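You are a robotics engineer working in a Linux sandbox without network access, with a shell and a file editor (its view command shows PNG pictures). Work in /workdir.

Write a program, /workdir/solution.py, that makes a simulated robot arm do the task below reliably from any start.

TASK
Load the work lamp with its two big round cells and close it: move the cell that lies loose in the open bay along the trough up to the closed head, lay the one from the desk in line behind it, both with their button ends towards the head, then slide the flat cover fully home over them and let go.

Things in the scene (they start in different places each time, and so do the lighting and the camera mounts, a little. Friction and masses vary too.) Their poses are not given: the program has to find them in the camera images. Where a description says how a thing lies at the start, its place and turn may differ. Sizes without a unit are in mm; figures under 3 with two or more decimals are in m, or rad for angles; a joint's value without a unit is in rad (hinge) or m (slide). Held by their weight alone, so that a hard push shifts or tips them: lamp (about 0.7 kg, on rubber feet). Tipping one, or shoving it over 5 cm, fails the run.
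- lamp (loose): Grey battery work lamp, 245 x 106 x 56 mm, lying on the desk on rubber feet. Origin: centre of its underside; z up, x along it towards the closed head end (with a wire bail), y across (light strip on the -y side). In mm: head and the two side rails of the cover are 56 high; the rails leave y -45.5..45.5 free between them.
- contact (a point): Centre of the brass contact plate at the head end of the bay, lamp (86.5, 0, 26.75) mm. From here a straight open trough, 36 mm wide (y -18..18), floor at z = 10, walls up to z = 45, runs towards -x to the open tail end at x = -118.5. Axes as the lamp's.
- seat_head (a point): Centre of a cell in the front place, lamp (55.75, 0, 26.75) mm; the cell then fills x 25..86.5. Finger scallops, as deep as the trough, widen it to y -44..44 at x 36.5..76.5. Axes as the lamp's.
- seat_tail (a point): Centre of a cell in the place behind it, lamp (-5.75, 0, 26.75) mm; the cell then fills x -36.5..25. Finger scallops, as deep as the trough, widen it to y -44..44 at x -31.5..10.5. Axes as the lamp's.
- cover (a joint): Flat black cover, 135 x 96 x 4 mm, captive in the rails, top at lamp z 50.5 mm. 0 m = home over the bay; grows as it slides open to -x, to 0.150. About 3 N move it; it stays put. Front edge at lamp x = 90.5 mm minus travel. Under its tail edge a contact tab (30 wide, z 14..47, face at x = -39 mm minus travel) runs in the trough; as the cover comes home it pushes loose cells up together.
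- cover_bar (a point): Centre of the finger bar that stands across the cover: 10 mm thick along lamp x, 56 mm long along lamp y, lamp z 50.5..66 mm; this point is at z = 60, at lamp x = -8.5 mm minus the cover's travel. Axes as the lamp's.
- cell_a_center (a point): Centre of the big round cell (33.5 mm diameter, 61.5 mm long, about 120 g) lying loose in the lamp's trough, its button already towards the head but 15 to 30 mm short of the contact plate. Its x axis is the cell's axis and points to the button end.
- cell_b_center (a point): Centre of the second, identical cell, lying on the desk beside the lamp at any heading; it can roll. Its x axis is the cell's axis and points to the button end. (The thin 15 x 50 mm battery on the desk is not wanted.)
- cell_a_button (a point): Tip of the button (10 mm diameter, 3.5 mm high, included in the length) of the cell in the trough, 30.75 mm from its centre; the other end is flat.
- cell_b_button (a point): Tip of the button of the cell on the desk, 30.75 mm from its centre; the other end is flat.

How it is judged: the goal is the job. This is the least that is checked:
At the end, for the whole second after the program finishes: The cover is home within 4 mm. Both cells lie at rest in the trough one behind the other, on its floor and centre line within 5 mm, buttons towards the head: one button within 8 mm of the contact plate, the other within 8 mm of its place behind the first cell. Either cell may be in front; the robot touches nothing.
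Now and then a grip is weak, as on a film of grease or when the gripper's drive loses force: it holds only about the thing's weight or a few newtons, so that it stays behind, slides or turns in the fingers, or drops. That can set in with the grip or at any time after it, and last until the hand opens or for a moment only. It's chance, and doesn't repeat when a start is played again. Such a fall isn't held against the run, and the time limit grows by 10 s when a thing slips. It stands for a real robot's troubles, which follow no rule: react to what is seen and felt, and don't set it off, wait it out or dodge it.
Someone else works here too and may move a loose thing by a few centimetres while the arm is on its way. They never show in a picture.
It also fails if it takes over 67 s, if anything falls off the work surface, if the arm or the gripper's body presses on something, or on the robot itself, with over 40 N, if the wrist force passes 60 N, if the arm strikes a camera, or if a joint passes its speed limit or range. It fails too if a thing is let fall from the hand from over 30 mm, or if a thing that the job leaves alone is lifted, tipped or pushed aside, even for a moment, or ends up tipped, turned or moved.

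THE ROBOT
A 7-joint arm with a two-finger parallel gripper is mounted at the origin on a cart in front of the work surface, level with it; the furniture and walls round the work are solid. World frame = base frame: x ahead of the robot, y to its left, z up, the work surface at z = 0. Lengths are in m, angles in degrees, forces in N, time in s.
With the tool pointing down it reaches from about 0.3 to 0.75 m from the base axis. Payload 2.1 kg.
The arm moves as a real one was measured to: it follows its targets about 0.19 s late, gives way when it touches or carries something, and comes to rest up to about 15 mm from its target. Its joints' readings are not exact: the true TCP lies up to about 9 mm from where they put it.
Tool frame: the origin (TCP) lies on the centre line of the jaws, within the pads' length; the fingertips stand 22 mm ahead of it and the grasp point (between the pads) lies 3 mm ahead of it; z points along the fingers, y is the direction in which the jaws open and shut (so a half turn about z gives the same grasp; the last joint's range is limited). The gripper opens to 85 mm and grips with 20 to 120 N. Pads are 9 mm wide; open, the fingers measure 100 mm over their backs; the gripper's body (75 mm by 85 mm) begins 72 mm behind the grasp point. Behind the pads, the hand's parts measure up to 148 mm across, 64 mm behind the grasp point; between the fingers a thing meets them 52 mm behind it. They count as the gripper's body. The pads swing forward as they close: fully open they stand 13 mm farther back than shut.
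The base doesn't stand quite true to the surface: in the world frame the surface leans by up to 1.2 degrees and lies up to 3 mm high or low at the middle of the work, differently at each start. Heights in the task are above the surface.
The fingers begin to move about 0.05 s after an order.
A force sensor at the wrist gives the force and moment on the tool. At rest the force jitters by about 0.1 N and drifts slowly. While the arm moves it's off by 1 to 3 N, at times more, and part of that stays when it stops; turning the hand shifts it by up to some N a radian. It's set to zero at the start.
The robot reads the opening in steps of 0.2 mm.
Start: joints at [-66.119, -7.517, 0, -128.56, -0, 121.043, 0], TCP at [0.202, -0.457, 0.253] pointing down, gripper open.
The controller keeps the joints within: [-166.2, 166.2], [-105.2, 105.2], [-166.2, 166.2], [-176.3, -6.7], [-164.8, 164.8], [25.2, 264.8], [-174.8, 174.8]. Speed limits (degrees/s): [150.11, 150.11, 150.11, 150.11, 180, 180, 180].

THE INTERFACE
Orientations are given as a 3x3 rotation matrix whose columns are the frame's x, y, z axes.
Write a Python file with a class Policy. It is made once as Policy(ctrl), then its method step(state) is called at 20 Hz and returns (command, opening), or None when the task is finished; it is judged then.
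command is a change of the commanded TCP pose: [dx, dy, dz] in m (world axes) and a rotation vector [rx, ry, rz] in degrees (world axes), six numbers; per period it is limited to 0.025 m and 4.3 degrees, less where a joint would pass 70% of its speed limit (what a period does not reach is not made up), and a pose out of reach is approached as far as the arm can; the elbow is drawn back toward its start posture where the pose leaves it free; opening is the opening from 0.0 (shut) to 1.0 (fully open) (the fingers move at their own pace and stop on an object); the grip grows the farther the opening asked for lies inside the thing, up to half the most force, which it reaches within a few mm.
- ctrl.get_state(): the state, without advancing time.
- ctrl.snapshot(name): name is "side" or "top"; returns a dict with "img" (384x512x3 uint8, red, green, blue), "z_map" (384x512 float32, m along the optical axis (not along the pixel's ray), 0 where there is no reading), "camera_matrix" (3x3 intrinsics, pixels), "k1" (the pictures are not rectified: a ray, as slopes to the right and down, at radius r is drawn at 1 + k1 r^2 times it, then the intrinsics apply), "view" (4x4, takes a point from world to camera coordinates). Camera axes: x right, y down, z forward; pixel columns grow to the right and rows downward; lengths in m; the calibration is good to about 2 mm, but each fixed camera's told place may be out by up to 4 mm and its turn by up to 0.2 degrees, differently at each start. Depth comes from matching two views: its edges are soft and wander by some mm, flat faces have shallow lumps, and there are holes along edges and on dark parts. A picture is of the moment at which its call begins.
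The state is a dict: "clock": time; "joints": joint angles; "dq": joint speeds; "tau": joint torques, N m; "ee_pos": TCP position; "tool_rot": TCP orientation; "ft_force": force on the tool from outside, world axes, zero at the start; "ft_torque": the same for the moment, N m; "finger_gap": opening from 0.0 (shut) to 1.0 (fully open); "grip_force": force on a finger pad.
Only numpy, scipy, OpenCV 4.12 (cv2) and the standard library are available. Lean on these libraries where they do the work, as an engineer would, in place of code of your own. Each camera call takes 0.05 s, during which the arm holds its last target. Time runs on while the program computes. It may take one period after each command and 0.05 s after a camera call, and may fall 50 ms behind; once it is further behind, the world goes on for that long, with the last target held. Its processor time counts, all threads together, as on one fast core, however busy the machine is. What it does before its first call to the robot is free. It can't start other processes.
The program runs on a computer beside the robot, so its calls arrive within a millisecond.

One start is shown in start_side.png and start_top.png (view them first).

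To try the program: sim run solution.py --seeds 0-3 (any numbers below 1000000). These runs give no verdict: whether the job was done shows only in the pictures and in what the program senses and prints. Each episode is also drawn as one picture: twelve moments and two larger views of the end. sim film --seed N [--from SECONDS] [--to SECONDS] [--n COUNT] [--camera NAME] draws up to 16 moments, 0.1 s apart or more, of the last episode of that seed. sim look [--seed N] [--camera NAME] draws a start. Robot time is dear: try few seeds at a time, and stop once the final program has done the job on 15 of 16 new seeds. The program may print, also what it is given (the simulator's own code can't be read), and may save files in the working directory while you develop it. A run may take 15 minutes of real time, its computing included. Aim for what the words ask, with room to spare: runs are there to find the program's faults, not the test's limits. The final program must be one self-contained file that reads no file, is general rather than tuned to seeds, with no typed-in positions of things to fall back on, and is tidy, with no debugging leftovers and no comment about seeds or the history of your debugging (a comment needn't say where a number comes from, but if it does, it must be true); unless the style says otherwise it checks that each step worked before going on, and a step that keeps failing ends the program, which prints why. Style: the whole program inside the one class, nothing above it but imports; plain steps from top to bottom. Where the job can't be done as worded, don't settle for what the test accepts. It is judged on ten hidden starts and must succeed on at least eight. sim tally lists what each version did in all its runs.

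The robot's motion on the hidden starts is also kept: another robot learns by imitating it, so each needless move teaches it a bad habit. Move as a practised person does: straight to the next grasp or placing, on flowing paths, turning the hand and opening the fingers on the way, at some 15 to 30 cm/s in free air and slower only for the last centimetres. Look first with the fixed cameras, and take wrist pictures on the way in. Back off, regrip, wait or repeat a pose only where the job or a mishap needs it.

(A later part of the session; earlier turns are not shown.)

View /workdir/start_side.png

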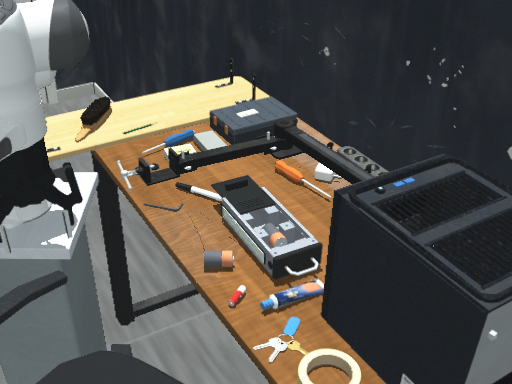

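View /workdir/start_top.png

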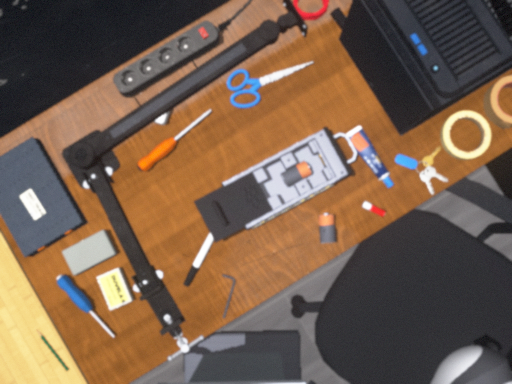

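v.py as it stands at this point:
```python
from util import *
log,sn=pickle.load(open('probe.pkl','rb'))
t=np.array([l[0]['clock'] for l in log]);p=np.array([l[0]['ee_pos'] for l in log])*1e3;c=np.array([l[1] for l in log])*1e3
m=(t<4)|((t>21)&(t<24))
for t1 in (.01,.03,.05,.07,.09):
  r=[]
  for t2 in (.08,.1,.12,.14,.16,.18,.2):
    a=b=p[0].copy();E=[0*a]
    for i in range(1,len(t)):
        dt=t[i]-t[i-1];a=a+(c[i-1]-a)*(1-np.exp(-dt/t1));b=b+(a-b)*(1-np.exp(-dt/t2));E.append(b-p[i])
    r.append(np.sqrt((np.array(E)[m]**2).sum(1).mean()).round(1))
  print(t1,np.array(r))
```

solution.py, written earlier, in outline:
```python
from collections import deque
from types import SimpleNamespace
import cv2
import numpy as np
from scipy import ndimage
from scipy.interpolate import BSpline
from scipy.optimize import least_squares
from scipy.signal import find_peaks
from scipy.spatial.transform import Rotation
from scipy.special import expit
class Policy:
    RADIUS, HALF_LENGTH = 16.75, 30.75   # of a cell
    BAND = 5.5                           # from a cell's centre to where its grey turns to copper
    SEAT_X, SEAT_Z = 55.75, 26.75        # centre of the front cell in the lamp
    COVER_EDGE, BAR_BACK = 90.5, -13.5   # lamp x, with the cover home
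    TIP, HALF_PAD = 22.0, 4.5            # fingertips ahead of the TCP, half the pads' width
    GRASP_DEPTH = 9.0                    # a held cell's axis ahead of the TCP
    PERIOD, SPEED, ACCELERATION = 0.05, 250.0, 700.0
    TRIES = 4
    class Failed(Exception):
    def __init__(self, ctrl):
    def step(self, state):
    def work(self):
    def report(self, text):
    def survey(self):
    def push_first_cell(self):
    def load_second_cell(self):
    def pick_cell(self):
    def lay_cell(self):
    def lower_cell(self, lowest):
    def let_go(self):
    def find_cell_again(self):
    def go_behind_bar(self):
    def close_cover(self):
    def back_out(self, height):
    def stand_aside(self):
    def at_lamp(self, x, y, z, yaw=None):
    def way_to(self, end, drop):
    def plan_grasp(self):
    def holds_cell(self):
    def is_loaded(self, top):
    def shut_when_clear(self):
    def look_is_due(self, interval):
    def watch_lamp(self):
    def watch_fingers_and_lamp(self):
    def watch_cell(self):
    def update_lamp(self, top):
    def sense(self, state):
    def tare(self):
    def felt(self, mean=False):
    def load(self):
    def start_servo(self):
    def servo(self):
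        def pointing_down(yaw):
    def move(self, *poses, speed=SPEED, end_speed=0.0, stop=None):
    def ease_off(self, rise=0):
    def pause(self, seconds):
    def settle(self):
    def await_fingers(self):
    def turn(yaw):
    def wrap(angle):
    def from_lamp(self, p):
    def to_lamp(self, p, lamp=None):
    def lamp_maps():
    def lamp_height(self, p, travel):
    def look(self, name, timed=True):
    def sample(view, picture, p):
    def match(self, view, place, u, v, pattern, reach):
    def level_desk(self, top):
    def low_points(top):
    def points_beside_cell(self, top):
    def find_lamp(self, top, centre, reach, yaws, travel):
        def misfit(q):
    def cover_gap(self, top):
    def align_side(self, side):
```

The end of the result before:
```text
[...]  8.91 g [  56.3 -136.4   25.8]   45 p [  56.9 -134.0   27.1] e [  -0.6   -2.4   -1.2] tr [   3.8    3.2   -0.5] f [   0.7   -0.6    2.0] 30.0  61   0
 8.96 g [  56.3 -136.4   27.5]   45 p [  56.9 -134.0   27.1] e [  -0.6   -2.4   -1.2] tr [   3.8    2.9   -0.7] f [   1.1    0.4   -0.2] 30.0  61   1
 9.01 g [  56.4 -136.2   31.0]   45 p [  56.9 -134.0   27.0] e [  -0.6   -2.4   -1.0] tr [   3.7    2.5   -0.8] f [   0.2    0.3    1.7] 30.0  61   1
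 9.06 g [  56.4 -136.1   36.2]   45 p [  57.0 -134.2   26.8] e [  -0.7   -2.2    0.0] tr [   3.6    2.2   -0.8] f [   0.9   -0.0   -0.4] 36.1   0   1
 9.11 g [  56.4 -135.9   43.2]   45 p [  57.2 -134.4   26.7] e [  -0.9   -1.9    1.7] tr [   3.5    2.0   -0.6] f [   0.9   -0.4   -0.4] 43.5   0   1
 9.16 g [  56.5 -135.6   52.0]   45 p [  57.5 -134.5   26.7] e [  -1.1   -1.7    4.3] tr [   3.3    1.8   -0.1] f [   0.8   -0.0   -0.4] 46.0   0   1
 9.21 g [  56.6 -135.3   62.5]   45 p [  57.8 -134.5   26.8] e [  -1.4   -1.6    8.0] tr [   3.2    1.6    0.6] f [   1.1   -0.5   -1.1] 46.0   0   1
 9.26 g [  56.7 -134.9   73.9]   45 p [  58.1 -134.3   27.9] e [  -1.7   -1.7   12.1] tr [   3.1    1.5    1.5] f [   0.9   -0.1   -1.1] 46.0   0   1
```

```bash
cd /workdir; cat > ident.py <<'E'
import pickle,numpy as np
from scipy.optimize import least_squares
D=[]
for k in (0,1):
    log,_=pickle.load(open(f'logs/{k}.pkl','rb'));log=[l for l in log if l['t']<21]
    t=np.array([l['t'] for l in log]);p=np.array([l['tcp']-l['hs'] for l in log])
    u=np.array([l['goal'][:3]+l['trim'][:3]+.6*np.clip(l['lag'][:3]-l['tcp'],-15,15)-l['hs'] for l in log]);D.append((t,p,u))
def cyl(p): return np.c_[np.hypot(p[:,0],p[:,1]),np.arctan2(p[:,1],p[:,0])*550,p[:,2]]
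def simu(k,t,u,p0):
    w,z,d,f,o=k;h=.01;T=np.arange(t[0],t[-1],h);ta=np.r_[t[1:]-.05,t[-1]]
    U=np.interp(T-d,T,u[np.clip(np.searchsorted(ta,T+1e-6)-1,0,None)]);x=p0;v=0;X=[]
    for a in U:
        X.append(x);v+=h*(w*w*(a+o-x)-2*z*w*v);v=np.sign(v)*max(abs(v)-h*w*w*f,0);x+=h*v
    return np.interp(t,T,X)
if __name__=='__main__':
  for ax in range(3):
    r=least_squares(lambda k:np.concatenate([simu(k,t,cyl(u)[:,ax],cyl(p)[0,ax])-cyl(p)[:,ax] for t,p,u in D]),[8,.7,.033,3,0.1],loss='soft_l1',diff_step=1e-2)
    print(ax,r.x.round(3),np.sqrt(np.mean(r.fun**2)))
E
python3 ident.py; cat > v.py <<'E'
import pickle,numpy as np,cv2
from solution import Policy
np.set_printoptions(suppress=True,linewidth=200,precision=1)
class C:
    def snapshot(s,n): return s.r
    def get_state(s): return s.st
R=[]
for k in (0,1):
    log,sn=pickle.load(open(f'logs/{k}.pkl','rb'));c=C();P=Policy(c);P.clock=0;c.r=sn[0][2];P.level_desk(P.look('top'));P.lamp=log[0]['lamp'];P.travel=log[0]['travel']
    row=[]
    for n,st,r in sn:
        if n=='top' and (st['clock']>(12.5,17)[k] or st['clock']==0):
            c.r=r;v=P.look('top');tr=P.travel if st['clock']<(14,18)[k] else 0;f=P.find_lamp(v,P.lamp[:2],56,P.lamp[2]+np.arange(-18,19,6),tr);print(k,round(st['clock'],1),P.to_lamp(np.r_[f[0][:2],0]),f[0][2]-P.lamp[2],np.array(f[1:]))
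            x,y=np.meshgrid(np.arange(-140,140,1/3),np.arange(70,-70,-1/3));o=P.sample(v,v.img,P.to_lamp(np.dstack([x,y,x*0+52])*0)*0+np.dstack([x,y,x*0+52])@P.turn(f[0][2]).T+np.r_[f[0][:2],0])[...,::-1].astype('u1').copy()
            for x0,x1,hy in((-122.5,122.5,53),(-44.5,90.5,30)): cv2.rectangle(o,(int((x0+140)*3),int((70-hy)*3)),(int((x1+140)*3),int((70+hy)*3)),(0,0,255),1)
            row.append(o)
    R.append(np.vstack(row[1:5]))
cv2.imwrite('/tmp/a.png',np.hstack(R))
E
python3 v.py
```

View /tmp/a.png

```text
0 [ 9.07   0.72   0.11   5.684 -2.657] 2.8673529658514636
1 [ 9.06   0.475  0.1    2.115 -0.767] 2.8578890790862927
2 [ 9.926  0.733  0.119  1.797 -1.839] 2.813119450154837
0 0.0 [ 0. -0.  0.] -0.019636708819575688 [140.2   0.9   5.1]
0 13.1 [ 1.  -0.3  0. ] 0.34580906991316596 [139.2   0.6   6.2]
0 17.7 [8.8 0.9 0. ] 0.12810451102623688 [4.1 1.  4.3]
0 18.8 [9.1 3.8 0. ] -0.5657800209905375 [-7.5  0.3  4.3]
0 21.4 [10.2  1.3  0. ] -0.03780579650019433 [4.4 1.  4.4]
0 22.4 [12.1  3.8  0. ] -1.1474879964390894 [-5.8  0.4  4.3]
0 25.2 [11.3  1.8  0. ] 0.2059447643365715 [4.7 1.  4.3]
0 26.2 [13.4  5.2  0. ] -1.5272661871609472 [-6.9  0.3  4.2]
0 28.9 [12.   2.2  0. ] 0.03874775141824216 [4.4 1.  4.2]
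1 0.0 [ 0.1 -0.   0. ] 0.0036612371542332767 [150.3   0.9   5.8]
1 17.6 [ 0.6 -0.9  0. ] 0.2995131167968026 [148.4   0.6   6.2]
1 22.3 [3.  0.4 0. ] 0.12372980342735218 [3.4 1.  4.7]
1 23.3 [6.9 4.8 0. ] -1.999663171531239 [-7.2  0.4  4.2]
1 23.8 [ 5.6 -0.6  0. ] 0.9713503371629031 [-5.1  0.4  5. ]
1 24.2 [ 5.8 -0.6  0. ] 0.5807787420655472 [-6.5  0.3  4.8]
1 27.1 [13.4  4.8  0. ] 0.21613065206983606 [3.6 1.  4.8]
1 28.2 [15.6  6.5  0. ] -1.4883177377426051 [-6.7  0.4  4.8]
1 31.1 [15.6  5.4  0. ] 0.06758908312041001 [3.7 1.  4.6]
1 32.2 [17.4  6.9  0. ] -1.062399349426883 [-6.9  0.4  4.8]
1 35.1 [17.6  5.8  0. ] -0.12328338902727864 [2.6 1.  4.6]
```

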